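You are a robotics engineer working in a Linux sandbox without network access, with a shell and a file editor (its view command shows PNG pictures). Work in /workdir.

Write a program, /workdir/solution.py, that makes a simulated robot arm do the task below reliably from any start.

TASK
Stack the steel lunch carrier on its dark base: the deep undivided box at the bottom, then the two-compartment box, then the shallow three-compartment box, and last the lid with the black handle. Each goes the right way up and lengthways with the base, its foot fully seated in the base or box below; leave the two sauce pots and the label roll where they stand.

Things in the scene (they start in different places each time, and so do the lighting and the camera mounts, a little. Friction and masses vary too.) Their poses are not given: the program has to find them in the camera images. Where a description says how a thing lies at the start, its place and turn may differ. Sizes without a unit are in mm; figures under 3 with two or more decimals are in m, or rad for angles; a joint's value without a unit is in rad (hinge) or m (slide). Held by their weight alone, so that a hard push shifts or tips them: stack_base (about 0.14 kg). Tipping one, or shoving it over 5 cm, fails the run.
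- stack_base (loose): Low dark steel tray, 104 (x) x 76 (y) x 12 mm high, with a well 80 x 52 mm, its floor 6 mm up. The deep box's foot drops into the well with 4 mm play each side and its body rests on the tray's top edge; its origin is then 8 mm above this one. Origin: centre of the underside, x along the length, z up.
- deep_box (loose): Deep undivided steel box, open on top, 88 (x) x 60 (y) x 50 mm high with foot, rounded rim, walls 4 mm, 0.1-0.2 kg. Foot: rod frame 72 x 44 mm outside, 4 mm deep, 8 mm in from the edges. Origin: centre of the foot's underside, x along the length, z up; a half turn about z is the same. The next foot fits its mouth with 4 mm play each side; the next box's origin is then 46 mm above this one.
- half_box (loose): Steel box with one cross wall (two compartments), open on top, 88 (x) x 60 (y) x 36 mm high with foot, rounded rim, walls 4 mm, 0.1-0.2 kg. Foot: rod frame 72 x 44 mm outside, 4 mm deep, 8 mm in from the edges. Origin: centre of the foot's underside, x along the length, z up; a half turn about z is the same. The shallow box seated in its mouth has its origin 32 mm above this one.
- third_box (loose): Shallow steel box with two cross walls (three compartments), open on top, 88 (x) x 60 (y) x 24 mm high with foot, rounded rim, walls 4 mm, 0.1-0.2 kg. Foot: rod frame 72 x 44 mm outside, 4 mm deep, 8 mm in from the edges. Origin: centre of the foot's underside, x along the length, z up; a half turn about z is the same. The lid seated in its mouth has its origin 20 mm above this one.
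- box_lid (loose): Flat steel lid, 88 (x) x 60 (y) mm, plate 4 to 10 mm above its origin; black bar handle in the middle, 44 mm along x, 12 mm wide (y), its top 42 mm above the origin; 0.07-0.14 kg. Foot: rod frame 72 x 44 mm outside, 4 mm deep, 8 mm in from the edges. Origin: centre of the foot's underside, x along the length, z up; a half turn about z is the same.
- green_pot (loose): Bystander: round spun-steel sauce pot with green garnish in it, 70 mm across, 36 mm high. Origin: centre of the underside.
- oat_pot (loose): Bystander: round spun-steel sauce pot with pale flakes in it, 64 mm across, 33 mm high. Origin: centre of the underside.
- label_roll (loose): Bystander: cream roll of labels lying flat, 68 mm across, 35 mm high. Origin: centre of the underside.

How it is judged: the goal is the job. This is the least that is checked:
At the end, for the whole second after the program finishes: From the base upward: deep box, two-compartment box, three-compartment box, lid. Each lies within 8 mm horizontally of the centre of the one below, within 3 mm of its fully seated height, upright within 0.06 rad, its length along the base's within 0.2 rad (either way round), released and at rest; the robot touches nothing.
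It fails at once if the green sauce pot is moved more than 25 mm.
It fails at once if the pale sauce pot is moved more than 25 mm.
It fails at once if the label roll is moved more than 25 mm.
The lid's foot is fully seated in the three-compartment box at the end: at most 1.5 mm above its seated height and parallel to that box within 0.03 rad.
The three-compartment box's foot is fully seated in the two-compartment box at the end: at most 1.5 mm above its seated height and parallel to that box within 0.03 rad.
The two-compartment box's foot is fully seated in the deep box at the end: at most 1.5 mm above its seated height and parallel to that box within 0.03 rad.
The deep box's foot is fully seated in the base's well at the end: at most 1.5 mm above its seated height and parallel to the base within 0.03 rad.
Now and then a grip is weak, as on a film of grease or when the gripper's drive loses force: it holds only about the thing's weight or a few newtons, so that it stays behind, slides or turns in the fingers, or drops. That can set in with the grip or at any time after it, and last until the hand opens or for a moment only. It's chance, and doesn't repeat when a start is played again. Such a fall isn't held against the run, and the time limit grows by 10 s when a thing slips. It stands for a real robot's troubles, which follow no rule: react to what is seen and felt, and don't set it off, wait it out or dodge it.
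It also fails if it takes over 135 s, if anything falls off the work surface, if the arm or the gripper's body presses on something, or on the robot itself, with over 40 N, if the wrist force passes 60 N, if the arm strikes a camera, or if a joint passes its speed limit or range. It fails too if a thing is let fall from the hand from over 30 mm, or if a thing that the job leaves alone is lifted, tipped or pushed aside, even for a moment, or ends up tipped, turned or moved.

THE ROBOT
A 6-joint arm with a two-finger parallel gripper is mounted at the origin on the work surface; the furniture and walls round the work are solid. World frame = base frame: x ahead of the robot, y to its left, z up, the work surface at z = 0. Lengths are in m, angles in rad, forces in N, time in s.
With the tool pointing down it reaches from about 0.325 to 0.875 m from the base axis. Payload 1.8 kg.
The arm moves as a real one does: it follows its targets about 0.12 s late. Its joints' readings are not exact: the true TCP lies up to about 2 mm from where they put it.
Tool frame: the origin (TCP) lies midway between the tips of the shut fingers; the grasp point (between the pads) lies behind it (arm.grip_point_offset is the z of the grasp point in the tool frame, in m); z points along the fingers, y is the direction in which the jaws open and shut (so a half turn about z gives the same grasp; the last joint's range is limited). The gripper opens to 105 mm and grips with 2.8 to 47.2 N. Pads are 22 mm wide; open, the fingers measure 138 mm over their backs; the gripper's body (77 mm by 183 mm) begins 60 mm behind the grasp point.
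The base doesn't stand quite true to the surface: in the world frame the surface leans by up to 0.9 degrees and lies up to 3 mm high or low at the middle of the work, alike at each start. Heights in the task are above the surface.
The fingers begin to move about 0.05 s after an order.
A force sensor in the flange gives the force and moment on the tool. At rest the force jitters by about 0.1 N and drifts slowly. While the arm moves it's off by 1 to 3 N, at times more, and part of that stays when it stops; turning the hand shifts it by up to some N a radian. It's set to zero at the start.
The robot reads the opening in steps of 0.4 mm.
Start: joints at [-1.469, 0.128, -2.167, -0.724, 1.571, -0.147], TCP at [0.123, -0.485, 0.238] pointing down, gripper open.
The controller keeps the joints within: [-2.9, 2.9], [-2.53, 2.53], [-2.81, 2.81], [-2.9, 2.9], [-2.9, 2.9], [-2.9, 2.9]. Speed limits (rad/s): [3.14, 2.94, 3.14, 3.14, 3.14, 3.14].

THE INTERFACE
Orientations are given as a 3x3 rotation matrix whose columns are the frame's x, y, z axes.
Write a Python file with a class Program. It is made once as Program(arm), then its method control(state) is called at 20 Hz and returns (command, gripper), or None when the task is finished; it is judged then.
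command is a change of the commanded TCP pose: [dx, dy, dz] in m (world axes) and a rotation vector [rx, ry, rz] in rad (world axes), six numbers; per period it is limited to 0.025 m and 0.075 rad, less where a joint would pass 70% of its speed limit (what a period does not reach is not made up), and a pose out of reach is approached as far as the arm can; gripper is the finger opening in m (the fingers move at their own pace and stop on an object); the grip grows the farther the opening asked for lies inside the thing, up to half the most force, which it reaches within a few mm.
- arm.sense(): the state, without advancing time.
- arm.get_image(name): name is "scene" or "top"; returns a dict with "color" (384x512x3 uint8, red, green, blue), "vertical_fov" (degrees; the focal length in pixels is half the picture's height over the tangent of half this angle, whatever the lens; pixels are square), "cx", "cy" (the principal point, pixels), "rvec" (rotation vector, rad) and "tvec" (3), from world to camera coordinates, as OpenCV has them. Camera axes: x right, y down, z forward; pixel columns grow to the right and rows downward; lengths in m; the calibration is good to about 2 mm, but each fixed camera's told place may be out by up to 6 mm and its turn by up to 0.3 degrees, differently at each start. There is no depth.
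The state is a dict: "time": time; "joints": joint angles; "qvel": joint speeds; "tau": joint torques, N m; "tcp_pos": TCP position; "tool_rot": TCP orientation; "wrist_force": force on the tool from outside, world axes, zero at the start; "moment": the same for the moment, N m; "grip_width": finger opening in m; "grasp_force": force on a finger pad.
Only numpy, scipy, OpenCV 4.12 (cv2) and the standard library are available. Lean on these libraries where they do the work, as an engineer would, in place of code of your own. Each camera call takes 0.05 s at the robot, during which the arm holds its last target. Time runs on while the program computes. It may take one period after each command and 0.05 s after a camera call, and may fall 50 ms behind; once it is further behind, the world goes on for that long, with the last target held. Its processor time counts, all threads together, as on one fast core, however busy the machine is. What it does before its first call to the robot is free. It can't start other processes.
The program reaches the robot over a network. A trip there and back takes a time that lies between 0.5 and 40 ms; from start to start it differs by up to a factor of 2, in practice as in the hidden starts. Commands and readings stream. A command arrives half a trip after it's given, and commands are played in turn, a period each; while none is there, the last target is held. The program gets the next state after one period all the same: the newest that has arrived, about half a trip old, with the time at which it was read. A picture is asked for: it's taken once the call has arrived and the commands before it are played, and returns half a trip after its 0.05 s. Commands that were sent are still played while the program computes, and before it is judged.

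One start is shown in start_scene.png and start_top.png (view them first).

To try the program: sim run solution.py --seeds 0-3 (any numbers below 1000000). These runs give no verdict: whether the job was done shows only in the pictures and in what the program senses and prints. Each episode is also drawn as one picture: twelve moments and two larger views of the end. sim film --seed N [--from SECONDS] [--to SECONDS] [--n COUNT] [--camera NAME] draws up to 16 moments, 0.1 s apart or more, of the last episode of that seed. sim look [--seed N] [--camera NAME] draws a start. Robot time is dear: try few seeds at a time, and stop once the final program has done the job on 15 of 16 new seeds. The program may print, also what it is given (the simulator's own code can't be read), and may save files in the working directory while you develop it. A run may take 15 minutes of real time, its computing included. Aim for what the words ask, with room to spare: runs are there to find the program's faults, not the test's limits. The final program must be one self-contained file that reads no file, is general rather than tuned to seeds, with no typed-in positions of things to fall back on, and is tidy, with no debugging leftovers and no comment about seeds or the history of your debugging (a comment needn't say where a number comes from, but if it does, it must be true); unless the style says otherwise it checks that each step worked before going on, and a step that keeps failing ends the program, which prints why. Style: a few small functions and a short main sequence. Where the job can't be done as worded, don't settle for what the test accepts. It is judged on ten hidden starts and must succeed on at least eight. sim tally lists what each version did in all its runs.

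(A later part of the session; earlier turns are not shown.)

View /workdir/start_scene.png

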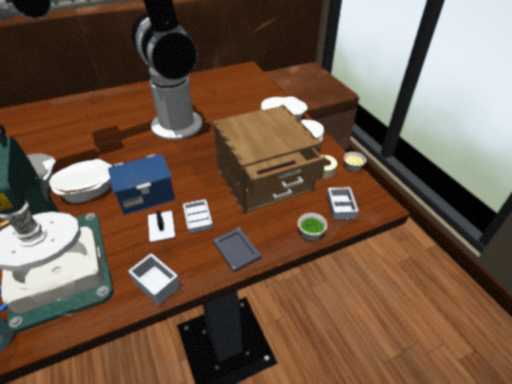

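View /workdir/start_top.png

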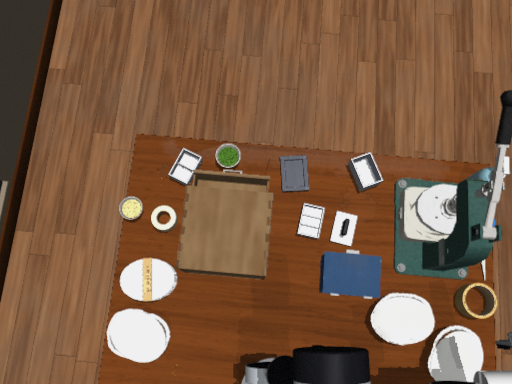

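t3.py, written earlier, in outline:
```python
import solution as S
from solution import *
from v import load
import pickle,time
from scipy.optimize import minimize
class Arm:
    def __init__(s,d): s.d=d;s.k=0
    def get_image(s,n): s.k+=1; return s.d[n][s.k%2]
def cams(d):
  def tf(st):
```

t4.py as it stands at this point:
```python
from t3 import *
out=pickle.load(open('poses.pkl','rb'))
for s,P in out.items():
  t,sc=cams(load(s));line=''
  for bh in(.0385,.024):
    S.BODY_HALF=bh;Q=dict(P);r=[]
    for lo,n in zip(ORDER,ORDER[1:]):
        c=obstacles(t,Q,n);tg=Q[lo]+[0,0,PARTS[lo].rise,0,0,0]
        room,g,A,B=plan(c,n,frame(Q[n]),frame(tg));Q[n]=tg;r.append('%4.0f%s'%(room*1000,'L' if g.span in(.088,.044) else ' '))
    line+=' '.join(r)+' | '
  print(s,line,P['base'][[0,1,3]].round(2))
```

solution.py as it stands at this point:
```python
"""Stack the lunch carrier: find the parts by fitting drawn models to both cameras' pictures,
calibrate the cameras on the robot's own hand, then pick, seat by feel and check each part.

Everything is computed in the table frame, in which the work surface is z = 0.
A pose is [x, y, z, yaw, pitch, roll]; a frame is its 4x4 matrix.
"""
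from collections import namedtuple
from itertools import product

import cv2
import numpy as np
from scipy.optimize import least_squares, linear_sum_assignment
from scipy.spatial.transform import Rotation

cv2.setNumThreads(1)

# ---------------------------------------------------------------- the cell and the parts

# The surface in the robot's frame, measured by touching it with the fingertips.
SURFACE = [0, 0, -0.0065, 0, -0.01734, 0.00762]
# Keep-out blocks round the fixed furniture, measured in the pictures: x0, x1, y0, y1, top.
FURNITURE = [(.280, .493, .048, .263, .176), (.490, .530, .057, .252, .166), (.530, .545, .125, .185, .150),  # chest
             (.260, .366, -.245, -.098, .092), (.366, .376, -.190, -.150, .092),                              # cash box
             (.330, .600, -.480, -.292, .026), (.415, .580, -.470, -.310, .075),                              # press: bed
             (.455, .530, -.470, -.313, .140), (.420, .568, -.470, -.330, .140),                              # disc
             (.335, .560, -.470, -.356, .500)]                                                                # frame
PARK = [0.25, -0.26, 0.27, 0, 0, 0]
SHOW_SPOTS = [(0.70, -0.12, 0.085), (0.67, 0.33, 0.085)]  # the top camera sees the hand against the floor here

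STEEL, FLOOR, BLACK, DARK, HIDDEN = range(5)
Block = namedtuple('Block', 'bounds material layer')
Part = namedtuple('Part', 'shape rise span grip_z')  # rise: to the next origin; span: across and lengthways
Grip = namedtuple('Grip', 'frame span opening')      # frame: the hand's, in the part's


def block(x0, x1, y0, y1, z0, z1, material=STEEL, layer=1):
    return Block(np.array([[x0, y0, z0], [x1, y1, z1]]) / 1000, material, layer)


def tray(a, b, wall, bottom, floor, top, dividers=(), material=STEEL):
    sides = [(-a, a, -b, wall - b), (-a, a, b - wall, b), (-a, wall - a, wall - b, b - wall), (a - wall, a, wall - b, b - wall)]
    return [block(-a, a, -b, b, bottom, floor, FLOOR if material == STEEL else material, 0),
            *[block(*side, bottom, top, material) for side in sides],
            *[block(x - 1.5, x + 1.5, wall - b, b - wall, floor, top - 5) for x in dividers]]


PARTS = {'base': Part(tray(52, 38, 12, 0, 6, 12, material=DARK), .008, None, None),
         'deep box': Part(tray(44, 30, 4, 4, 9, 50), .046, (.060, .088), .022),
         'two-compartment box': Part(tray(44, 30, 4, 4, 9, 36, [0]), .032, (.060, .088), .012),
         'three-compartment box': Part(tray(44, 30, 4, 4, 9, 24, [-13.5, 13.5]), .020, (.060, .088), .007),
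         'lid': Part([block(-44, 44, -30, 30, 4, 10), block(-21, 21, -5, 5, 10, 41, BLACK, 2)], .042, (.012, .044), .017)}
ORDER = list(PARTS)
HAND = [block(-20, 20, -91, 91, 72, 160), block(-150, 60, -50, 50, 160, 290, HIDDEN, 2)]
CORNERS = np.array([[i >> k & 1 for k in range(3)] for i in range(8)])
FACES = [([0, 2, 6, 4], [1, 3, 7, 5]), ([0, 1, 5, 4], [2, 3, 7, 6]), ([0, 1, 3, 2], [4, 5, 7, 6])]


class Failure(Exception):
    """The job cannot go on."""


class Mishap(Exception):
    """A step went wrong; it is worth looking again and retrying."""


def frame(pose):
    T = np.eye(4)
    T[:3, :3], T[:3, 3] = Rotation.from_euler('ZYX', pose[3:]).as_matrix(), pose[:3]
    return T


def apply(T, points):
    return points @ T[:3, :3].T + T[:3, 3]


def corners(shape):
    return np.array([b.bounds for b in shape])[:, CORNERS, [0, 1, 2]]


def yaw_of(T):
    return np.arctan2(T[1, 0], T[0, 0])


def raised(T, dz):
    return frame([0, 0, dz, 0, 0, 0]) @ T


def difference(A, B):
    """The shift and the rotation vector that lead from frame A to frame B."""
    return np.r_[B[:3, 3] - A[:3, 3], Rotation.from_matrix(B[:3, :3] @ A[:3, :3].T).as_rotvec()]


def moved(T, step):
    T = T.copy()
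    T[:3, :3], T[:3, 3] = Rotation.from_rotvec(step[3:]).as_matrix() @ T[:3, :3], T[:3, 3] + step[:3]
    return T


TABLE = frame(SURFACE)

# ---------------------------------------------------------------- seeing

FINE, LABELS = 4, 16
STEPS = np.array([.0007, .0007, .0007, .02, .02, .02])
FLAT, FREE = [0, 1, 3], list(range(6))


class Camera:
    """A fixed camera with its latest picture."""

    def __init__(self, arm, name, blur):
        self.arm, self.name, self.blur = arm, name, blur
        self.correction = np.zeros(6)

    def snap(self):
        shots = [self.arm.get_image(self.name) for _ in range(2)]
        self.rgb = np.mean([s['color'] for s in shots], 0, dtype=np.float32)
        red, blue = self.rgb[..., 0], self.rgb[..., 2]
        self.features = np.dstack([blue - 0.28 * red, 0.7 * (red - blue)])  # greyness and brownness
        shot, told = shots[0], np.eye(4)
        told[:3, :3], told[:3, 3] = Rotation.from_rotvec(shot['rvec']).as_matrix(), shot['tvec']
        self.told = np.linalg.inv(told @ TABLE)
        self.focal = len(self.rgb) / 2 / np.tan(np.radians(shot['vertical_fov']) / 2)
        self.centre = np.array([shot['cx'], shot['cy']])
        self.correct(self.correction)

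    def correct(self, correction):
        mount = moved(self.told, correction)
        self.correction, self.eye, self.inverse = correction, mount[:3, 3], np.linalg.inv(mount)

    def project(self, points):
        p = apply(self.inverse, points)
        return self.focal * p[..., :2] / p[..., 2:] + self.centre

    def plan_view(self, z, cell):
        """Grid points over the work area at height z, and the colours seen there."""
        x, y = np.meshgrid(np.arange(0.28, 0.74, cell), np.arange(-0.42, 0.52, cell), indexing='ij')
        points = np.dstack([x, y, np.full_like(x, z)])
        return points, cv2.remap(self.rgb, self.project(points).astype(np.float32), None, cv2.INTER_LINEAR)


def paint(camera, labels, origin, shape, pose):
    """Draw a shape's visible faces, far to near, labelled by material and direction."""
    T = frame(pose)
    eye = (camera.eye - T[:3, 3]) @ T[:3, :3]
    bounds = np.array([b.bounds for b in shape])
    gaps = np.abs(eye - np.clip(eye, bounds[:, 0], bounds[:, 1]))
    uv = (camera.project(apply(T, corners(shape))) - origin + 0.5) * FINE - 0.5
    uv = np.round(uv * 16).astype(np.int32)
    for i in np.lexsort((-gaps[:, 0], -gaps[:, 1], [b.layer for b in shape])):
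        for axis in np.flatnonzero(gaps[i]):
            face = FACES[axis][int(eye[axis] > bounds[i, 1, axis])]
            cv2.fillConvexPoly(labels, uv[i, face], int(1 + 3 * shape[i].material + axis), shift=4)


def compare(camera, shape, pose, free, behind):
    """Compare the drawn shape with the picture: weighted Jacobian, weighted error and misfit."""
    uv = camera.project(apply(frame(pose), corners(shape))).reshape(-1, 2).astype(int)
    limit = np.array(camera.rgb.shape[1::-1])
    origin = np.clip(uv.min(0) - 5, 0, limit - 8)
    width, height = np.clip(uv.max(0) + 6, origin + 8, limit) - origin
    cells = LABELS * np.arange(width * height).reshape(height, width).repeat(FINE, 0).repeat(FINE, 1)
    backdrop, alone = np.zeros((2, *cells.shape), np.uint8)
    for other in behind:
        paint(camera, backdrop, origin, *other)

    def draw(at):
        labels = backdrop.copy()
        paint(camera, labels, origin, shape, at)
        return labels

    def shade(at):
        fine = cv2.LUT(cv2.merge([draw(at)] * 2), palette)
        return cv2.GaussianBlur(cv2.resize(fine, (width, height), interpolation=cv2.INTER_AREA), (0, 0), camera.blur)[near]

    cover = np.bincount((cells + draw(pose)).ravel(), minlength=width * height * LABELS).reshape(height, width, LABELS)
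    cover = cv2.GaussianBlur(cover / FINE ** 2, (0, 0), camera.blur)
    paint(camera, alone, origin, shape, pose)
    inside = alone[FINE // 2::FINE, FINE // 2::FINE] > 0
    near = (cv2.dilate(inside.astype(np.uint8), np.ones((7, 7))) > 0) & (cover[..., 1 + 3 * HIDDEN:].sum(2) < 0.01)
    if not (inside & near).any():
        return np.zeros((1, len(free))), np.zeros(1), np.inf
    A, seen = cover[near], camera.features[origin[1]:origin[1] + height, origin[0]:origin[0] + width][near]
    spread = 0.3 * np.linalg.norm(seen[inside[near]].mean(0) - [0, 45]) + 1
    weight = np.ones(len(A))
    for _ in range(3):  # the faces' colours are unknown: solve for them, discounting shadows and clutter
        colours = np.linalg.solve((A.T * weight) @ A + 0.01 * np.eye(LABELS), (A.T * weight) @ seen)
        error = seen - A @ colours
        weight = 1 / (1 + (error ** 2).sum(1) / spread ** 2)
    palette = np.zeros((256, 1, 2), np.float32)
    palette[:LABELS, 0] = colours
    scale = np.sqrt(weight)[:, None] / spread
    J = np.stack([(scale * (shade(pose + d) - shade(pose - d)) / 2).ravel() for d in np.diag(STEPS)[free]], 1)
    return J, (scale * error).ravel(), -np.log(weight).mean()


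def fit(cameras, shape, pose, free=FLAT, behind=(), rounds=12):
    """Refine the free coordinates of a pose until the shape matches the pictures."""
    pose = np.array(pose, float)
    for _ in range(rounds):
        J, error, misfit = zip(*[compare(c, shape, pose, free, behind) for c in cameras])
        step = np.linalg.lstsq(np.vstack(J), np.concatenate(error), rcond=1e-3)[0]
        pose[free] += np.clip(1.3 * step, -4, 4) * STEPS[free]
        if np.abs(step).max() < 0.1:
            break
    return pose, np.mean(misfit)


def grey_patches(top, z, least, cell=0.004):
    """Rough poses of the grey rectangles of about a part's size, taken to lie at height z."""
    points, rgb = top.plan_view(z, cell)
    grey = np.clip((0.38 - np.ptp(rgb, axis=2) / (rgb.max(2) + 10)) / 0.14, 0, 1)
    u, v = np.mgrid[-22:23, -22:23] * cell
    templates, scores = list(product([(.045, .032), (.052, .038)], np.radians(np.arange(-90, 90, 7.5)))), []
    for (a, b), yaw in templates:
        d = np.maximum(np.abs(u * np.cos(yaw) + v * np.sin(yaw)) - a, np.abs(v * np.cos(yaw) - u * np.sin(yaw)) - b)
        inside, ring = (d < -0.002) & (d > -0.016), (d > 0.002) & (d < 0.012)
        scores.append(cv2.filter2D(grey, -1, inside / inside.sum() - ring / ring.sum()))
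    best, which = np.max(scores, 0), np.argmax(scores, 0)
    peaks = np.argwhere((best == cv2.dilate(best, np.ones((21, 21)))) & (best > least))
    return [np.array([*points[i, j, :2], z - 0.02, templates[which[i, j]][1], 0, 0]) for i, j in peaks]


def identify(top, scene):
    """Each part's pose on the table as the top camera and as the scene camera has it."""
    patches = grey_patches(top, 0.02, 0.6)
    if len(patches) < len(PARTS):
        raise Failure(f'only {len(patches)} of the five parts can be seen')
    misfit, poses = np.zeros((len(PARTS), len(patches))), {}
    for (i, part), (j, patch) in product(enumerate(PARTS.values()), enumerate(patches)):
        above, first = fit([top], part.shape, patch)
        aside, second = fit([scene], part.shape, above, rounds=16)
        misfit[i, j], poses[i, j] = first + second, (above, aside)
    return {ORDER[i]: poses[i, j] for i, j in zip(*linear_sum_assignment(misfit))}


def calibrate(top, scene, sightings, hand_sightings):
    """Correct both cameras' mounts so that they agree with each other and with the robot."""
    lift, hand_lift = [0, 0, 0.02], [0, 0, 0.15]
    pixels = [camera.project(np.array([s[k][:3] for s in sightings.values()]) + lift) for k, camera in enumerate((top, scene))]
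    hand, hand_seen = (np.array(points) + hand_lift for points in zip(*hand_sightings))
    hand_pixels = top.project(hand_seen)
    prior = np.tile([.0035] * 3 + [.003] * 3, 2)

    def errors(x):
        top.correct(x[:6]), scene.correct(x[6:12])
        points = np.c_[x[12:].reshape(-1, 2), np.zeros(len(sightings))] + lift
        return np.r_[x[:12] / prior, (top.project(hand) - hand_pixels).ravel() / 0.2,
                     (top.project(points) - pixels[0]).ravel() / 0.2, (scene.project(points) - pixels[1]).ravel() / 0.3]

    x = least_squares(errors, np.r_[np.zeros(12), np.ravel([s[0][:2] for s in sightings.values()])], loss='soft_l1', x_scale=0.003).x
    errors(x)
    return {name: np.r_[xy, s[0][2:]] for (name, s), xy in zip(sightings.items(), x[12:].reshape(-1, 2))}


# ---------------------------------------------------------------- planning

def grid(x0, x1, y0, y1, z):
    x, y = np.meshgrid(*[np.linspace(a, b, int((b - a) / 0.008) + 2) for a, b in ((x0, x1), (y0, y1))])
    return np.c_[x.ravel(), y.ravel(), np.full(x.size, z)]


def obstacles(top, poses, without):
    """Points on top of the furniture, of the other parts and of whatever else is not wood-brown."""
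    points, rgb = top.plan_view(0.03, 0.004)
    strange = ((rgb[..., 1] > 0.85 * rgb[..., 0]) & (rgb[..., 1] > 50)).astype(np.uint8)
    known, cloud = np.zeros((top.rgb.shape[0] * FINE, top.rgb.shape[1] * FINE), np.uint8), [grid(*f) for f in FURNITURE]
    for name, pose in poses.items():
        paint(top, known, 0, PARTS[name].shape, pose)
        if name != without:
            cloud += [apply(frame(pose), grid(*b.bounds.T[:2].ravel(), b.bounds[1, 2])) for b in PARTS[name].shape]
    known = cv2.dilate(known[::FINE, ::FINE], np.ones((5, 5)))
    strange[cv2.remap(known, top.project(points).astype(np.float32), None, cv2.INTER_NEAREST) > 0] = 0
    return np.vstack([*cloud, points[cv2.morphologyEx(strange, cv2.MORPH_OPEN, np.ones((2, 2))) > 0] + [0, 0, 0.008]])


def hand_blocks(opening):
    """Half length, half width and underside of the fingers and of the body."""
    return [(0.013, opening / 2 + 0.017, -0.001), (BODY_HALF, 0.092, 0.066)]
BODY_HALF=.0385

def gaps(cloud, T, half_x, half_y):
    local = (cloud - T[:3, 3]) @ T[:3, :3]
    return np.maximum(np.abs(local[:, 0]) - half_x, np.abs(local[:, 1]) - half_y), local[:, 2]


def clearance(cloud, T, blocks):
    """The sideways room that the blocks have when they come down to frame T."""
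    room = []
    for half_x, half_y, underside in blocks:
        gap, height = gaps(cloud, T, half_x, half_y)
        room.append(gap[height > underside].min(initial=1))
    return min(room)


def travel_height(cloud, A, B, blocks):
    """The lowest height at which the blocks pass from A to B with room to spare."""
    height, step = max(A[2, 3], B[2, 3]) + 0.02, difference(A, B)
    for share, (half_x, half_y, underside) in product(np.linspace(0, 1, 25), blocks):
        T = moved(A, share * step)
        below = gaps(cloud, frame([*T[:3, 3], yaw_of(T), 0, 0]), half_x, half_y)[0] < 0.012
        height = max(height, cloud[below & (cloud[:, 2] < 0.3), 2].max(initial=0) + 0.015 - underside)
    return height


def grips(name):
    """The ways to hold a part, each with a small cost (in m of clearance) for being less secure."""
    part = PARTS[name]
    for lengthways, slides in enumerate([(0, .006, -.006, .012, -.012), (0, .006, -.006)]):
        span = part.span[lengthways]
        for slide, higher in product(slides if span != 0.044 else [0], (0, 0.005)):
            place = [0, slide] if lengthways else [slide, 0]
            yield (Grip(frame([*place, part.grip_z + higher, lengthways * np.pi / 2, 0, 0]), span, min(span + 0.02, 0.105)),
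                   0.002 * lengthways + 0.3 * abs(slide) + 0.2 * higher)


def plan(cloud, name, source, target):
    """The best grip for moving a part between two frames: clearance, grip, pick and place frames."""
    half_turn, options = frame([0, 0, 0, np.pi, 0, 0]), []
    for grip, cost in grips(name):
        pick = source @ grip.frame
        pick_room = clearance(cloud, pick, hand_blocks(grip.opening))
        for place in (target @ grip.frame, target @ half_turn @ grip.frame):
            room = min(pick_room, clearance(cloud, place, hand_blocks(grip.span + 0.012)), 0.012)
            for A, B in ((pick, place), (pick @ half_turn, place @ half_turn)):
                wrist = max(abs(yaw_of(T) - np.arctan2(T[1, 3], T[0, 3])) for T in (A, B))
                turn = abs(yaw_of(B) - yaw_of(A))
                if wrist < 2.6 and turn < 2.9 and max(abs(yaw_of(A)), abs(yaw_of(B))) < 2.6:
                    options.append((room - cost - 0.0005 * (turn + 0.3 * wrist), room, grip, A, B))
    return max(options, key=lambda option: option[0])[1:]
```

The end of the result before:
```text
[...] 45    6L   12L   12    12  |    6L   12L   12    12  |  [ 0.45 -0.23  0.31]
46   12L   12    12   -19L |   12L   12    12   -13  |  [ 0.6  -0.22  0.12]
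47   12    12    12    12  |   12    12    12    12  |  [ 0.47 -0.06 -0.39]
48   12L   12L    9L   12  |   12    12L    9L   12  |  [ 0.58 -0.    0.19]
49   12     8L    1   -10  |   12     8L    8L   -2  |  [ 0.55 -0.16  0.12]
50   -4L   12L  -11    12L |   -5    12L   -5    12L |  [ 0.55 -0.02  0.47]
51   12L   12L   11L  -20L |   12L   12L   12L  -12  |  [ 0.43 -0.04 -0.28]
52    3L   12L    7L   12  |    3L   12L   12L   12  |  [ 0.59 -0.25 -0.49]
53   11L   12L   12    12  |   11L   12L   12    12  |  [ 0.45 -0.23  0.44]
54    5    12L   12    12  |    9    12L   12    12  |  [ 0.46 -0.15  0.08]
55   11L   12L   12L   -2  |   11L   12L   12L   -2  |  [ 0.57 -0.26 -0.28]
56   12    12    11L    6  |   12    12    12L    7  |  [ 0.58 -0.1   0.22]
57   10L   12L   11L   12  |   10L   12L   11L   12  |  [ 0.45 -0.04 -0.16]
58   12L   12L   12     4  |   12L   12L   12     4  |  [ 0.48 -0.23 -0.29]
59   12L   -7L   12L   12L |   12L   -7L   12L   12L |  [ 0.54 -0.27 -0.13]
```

```bash
cd /workdir; cat > t5.py <<'E'
from t3 import *
log,sh=pickle.load(open('data/exp.pkl','rb'))
def tf(st):
    T=np.eye(4);T[:3,:3]=st['tool_rot']@np.diag([1,-1,-1]);T[:3,3]=st['tcp_pos'];return np.linalg.inv(TABLE)@T
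g=[]
for k,n in [('d',0),('d',1),('a',1),('b',1),('c',1),('c',0),('t0.64',1),('park',1)]:
    c=cams(sh[k])[n];T=tf(sh[k]['state']);m=np.round(c.project(T[:3,3]+[0,0,.1]))
    im=cv2.resize(cv2.getRectSubPix(c.rgb,(161,161),tuple(m)),None,fx=3,fy=3,interpolation=cv2.INTER_CUBIC)
    im=(255*(np.clip(im,0,255)/255)**.6).astype('u1')
    for p in np.vstack([corners([block(-20,20,-91.5,91.5,71.5,160)])[0],[[0,.0525,0],[0,-.0525,0]]]):
        u=(c.project(apply(T,p))-m+80+.5)*3-.5;cv2.circle(im,tuple(np.round(u).astype(int)),2,(255,0,0),-1)
    g.append(im)
cv2.imwrite('m.png',np.vstack([np.hstack(g[:4]),np.hstack(g[4:])])[...,::-1])
E
python3 t5.py
```

View /workdir/m.png

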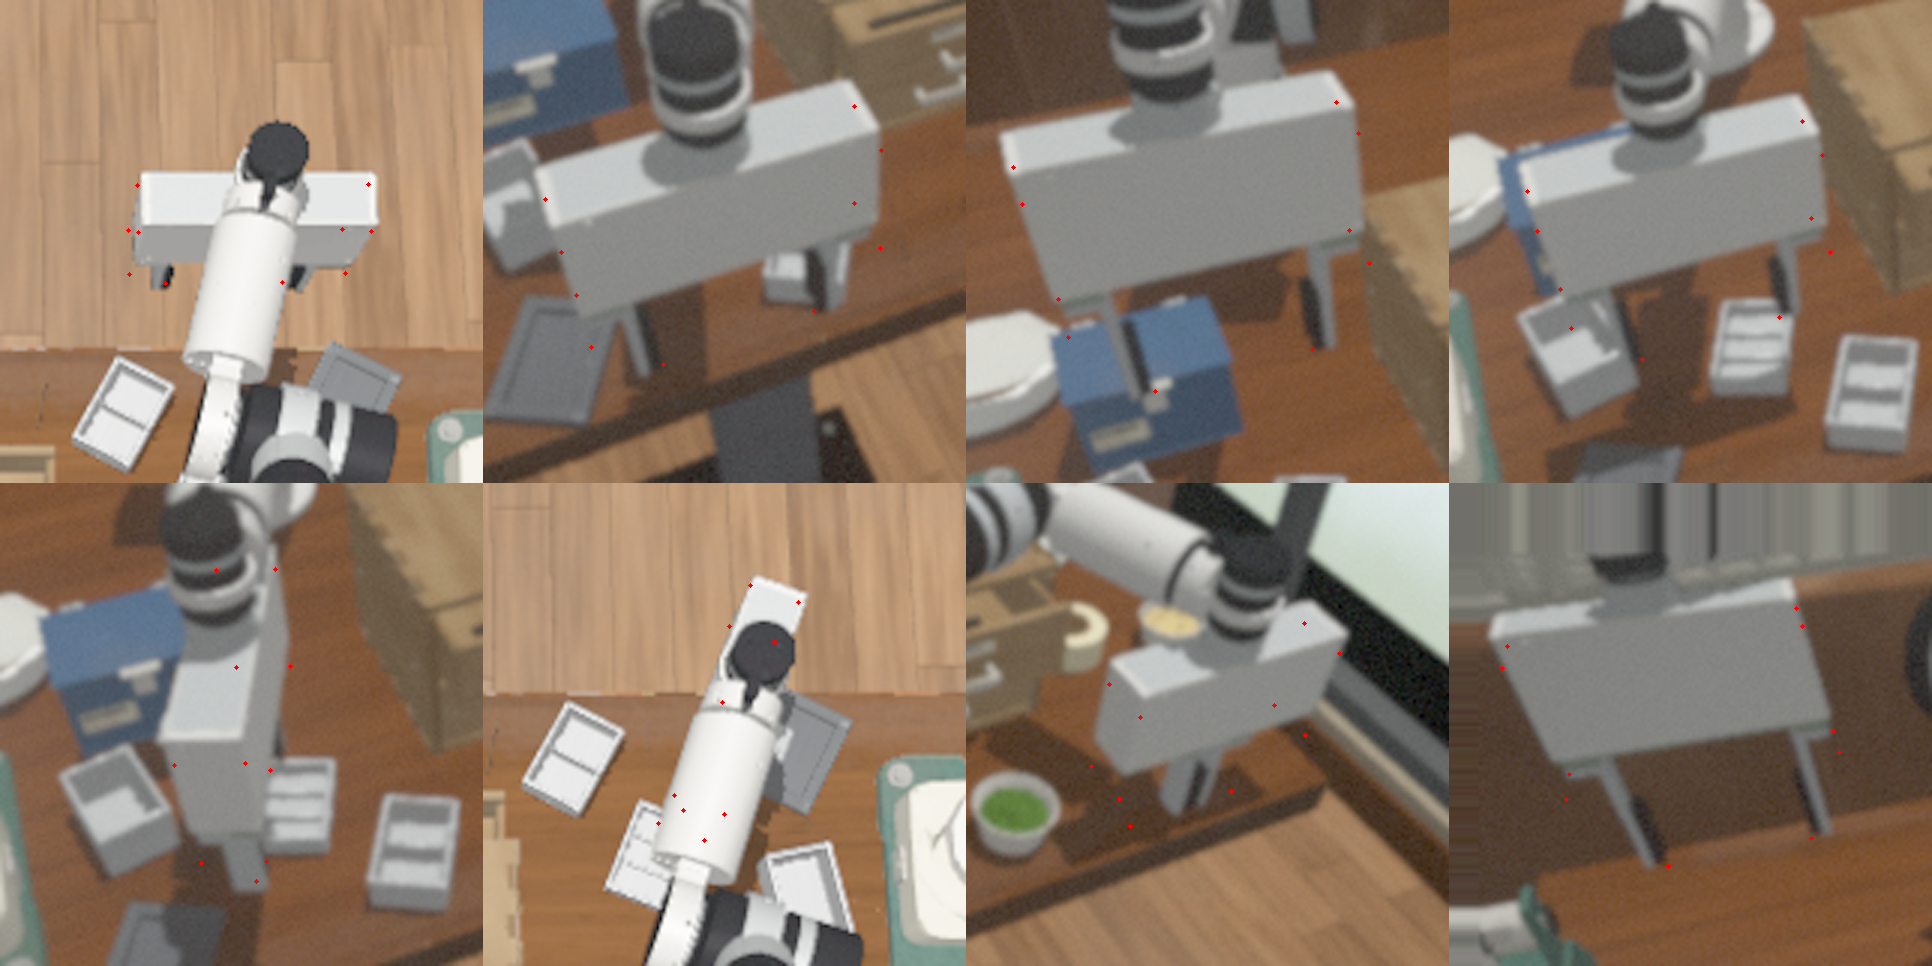

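```bash
cd /workdir; cat > t6.py <<'E'
from t3 import *
log,sh=pickle.load(open('data/exp.pkl','rb'))
def tf(st):
    T=np.eye(4);T[:3,:3]=st['tool_rot']@np.diag([1,-1,-1]);T[:3,3]=st['tcp_pos'];T=np.linalg.inv(TABLE)@T
    return np.r_[T[:3,3],Rotation.from_matrix(T[:3,:3]).as_euler('ZYX')]
t,sc=cams(load(0));I=identify(t,sc)
C={k:cams(sh[k]) for k in sh}
def shape(x): return [block(-x[0],x[0],-x[1],x[1],x[2],x[3]),block(-150,60,-50,50,x[3],310,HIDDEN,2)]
def f(x):
    return sum(fit([C[k][n]],shape(x),tf(sh[k]['state']),[0,1],rounds=20)[1] for k,n in [('d',0),('t0.64',0),('a',1),('d',1),('b',1),('t0.64',1)])
r=minimize(f,[21,91,90,180],method='Powell',options=dict(maxfev=200,xtol=.02),bounds=[(18,24),(88,95),(80,98),(172,188)]);print(r.x)
for zt in (175,178,181,184):
  x=[21,91.5,zt-(r.x[3]-r.x[2]),zt]
  h=[(tf(sh[k]['state'])[:3],fit([C[k][0]],shape(x),tf(sh[k]['state']),[0,1])[0][:3]) for k in ('d','t0.64')]
  calibrate(t,sc,I,h);print(zt,t.correction,sc.correction)
  for k in ('a','b','c','d','t0.64','t0.635'):
    c=cams(sh[k])[1];c.correct(sc.correction);p=tf(sh[k]['state']);q,m=fit([c],shape(x),p,[0,1],rounds=20);print('  ',k,(q-p)[:2]*1000,m)
E
OMP_NUM_THREADS=1 python3 t6.py
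```

```text
[ 21.5441  91.3188  94.8977 177.0392]
175 [-0.0022  0.001   0.0025  0.0003  0.0014  0.0023] [ 0.0011 -0.0001 -0.0038 -0.0005 -0.0029  0.0001]
   a [ 4.9224 -1.8339] 0.11264910232162781
   b [-0.0997 -2.2528] 0.27542287559385786
   c [ 3.017  -1.2945] 0.33938200148523484
   d [ 0.2341 -2.5407] 0.25744116694037167
   t0.64 [ 0.7429 -0.2713] 0.5478479181328612
   t0.635 [-0.0971 -1.3946] 0.3235127210214204
178 [-0.0046  0.0016  0.0078  0.0009  0.0026  0.0045] [ 0.0032 -0.0008 -0.0055 -0.001  -0.0073  0.0001]
   a [21.3256 -2.006 ] 0.19137327103382257
   b [12.6158 -5.5394] 0.29711297092482813
   c [13.7338 -2.715 ] 0.331055274009838
   d [10.0547 -5.5317] 0.29865175696997803
   t0.64 [11.0533 -6.36  ] 0.5453659489797607
   t0.635 [10.189  -3.4063] 0.35122883829686913
181 [-0.0071  0.0022  0.016   0.0016  0.0035  0.0067] [ 0.0064 -0.0019 -0.0048 -0.0016 -0.0133  0.0002]
   a [36.5128 -2.766 ] 0.26670335506102727
   b [25.1798 -8.8948] 0.3096517113136147
   c [24.1692 -4.5252] 0.34563151640380096
   d [20.1463 -9.0691] 0.3291094630137811
   t0.64 [ 21.8413 -12.1209] 0.5456349292291319
   t0.635 [20.6149 -6.3988] 0.37567564512308366
184 [-0.0102  0.0026  0.0277  0.0024  0.004   0.0089] [ 0.0126 -0.0038 -0.0032 -0.0022 -0.0179  0.0003]
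   a [47.0083 -4.639 ] 0.32397512854196386
   b [-9.6708 -7.3248] 0.6421663477072862
   c [35.756  -6.8865] 0.34530023450242797
   d [ 5.927  -2.6062] 0.687209361653614
   t0.64 [-14.2377 -12.9443] 1.0877974149151182
   t0.635 [-15.2488   3.9443] 0.7509809869528933
```

```bash
cd /workdir; sed -i '/^r=minimize/d; s/for zt in .*/for zt in (173,175,177,179):/; s/  x=\[21,91.5,.*/  x=[21.5,91.3,zt-82,zt];t.correct(np.zeros(6));sc.correct(np.zeros(6))/' t6.py; OMP_NUM_THREADS=1 python3 t6.py
```

```text
173 [-0.0019  0.0012  0.0005  0.0003  0.0016  0.0018] [ 0.0002  0.0004 -0.005  -0.0007 -0.0024 -0.0002]
   a [ 1.8837 -1.2806] 0.0990367483382475
   b [-2.782  -1.4579] 0.26944896901045645
   c [ 0.8884 -0.7471] 0.3446615389047572
   d [-1.8491 -1.8092] 0.2528475567171984
   t0.64 [-1.2194  0.7732] 0.5325753425915373
   t0.635 [-2.3012 -0.7408] 0.318215693012108
175 [-0.002   0.001   0.0021  0.0003  0.0014  0.0022] [ 0.0011 -0.     -0.004  -0.0005 -0.003   0.0001]
   a [ 5.3437 -1.9059] 0.1072744107573656
   b [-0.1086 -2.289 ] 0.2738462263187973
   c [ 3.2731 -1.3037] 0.3371474246567449
   d [ 0.2982 -2.4117] 0.2566827966290914
   t0.64 [ 0.78   -0.6428] 0.549273780216692
   t0.635 [-0.114  -1.4283] 0.31981069685806274
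177 [-0.0021  0.0009  0.0041  0.0004  0.0012  0.0022] [ 0.0021 -0.0004 -0.0029 -0.0005 -0.0034  0.0001]
   a [ 8.3259 -2.3289] 0.1167262306235253
   b [ 2.3581 -2.8091] 0.2748633836634232
   c [ 5.4845 -1.7634] 0.3364455789365802
   d [ 2.3974 -3.0697] 0.26038812652337223
   t0.64 [ 3.0883 -1.4651] 0.5421199571178733
   t0.635 [ 2.0223 -1.8088] 0.3251071768001356
179 [-0.0021  0.0008  0.006   0.0004  0.0012  0.0025] [ 0.0032 -0.0008 -0.002  -0.0005 -0.0036  0.0002]
   a [11.8016 -2.6028] 0.1318950387419135
   b [ 5.1483 -3.6182] 0.2821422499291802
   c [ 7.8189 -2.355 ] 0.33270466732313797
   d [ 4.5991 -3.732 ] 0.26184202964604103
   t0.64 [ 5.263  -2.7056] 0.5350928769061811
   t0.635 [ 4.2209 -2.4466] 0.3284461475331142
```

```bash
cd /workdir; python3 - <<'E'
s=open('solution.py').read()
s=s.replace("HAND = [block(-20, 20, -91, 91, 72, 160), block(-150, 60, -50, 50, 160, 290, HIDDEN, 2)]","HAND = [block(-21.5, 21.5, -91.3, 91.3, 93, 174.5), block(-150, 60, -50, 50, 174.5, 310, HIDDEN, 2)]  # body, wrist")
s=s.replace('''    """Half length, half width and underside of the fingers and of the body."""
    return [(0.013, opening / 2 + 0.017, -0.001), (BODY_HALF, 0.092, 0.066)]
BODY_HALF=.0385
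''','''    """Half length, half width and underside of the fingers, their slides, the body and the flange."""
    return [(0.013, opening / 2 + 0.017, -0.001), (0.022, min(opening / 2 + 0.04, 0.092), 0.066),
            (0.023, 0.092, 0.082), (0.039, 0.039, 0.160)]

''')
s=s.replace("min(span + 0.02, 0.105)","span + 0.016").replace("hand_lift = [0, 0, 0.02], [0, 0, 0.15]","hand_lift = [0, 0, 0.02], [0, 0, 0.16]")
s=s.replace("(.455, .530, -.470, -.313, .140), (.420, .568, -.470, -.330, .140)","(.455, .530, -.470, -.313, .145), (.425, .562, -.470, -.330, .145)")
open('solution.py','w').write(s)
E
cat > t4.py <<'E'
from t3 import *
out=pickle.load(open('poses.pkl','rb'))
for s,P in out.items():
    t,sc=cams(load(s));Q=dict(P);r=[]
    for lo,n in zip(ORDER,ORDER[1:]):
        c=obstacles(t,Q,n);tg=Q[lo]+[0,0,PARTS[lo].rise,0,0,0];t0=time.time()
        room,g,A,B=plan(c,n,frame(Q[n]),frame(tg));t1=time.time()-t0
        if room<.006:
            far=frame([.6,.8,0,0,0,0]);print(s,n,Q[n][[0,1,3]],tg[[0,1,3]],'direct %.0f pick %.0f place %.0f'%(room*1000,plan(c,n,frame(Q[n]),far)[0]*1000,plan(c,n,far,frame(tg))[0]*1000),len(c),round(t1,2))
        Q[n]=tg
E
OMP_NUM_THREADS=1 python3 t4.py
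```

```text
4 two-compartment box [ 0.4313 -0.2451  0.0466] [ 0.4483 -0.0987 -0.4229] direct -9 pick -9 place 12 8773 0.01
6 three-compartment box [ 0.4506 -0.2341  0.3384] [ 0.5739  0.3022 -0.1176] direct 2 pick 2 place 12 9279 0.01
10 deep box [ 0.5751 -0.236   0.3267] [ 0.4474 -0.1649 -0.3544] direct 4 pick 12 place 12 8675 0.01
12 two-compartment box [ 0.4453 -0.216   0.1078] [ 0.5901 -0.0815 -0.324 ] direct 6 pick 6 place 12 8867 0.01
14 deep box [0.5288 0.4014 0.4096] [ 0.465  -0.25    0.3734] direct 5 pick 12 place 6 8384 0.01
16 three-compartment box [ 0.4358 -0.1764  0.826 ] [ 0.5627 -0.0713 -0.1526] direct 5 pick 5 place 12 9018 0.01
17 two-compartment box [ 0.45   -0.2216  0.1241] [ 0.603  -0.0658 -0.1339] direct -1 pick -1 place 12 8901 0.01
19 two-compartment box [ 0.6087 -0.2029 -0.0978] [ 0.5631  0.3312 -0.4351] direct 3 pick 12 place 12 9089 0.01
26 three-compartment box [ 0.4594 -0.2347 -0.159 ] [ 0.4336 -0.056   0.2099] direct -0 pick -0 place 12 9307 0.01
28 two-compartment box [ 0.4434 -0.2188  0.1858] [ 0.4795 -0.0835 -0.4648] direct 3 pick 3 place 12 8885 0.01
30 two-compartment box [ 0.4424 -0.2167 -0.0269] [ 0.5731 -0.2682  0.1093] direct -3 pick 4 place 12 8562 0.01
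34 three-compartment box [ 0.4449 -0.2416  0.3963] [ 0.432  -0.0425  0.152 ] direct 5 pick 5 place 11 9141 0.01
36 two-compartment box [ 0.4781 -0.2127  0.0393] [ 0.4243 -0.0378 -0.0929] direct 5 pick 7 place 12 8747 0.01
45 deep box [ 0.4678 -0.063   0.2098] [ 0.4541 -0.2253  0.3105] direct 6 pick 12 place 6 8784 0.01
46 lid [ 0.4354 -0.2675 -0.2293] [ 0.5997 -0.2196  0.1238] direct 2 pick 2 place 12 9621 0.01
49 lid [ 0.4529 -0.2501 -0.622 ] [ 0.5547 -0.1589  0.1186] direct -2 pick -2 place 12 9879 0.01
50 deep box [ 0.4416 -0.1703  0.1063] [ 0.55   -0.0241  0.4728] direct -5 pick 12 place 12 8446 0.01
50 three-compartment box [ 0.421  -0.0683  0.4842] [ 0.55   -0.0241  0.4728] direct 5 pick 10 place 12 9203 0.01
51 lid [ 0.4398 -0.2469  0.1178] [ 0.4332 -0.0396 -0.2791] direct 2 pick 2 place 12 9674 0.01
52 deep box [ 0.4481 -0.2223 -0.5995] [ 0.5915 -0.2507 -0.4933] direct 3 pick 12 place 12 8628 0.01
59 two-compartment box [ 0.4425 -0.0593  0.3402] [ 0.539  -0.269  -0.1331] direct -5 pick 11 place 12 8527 0.01
```

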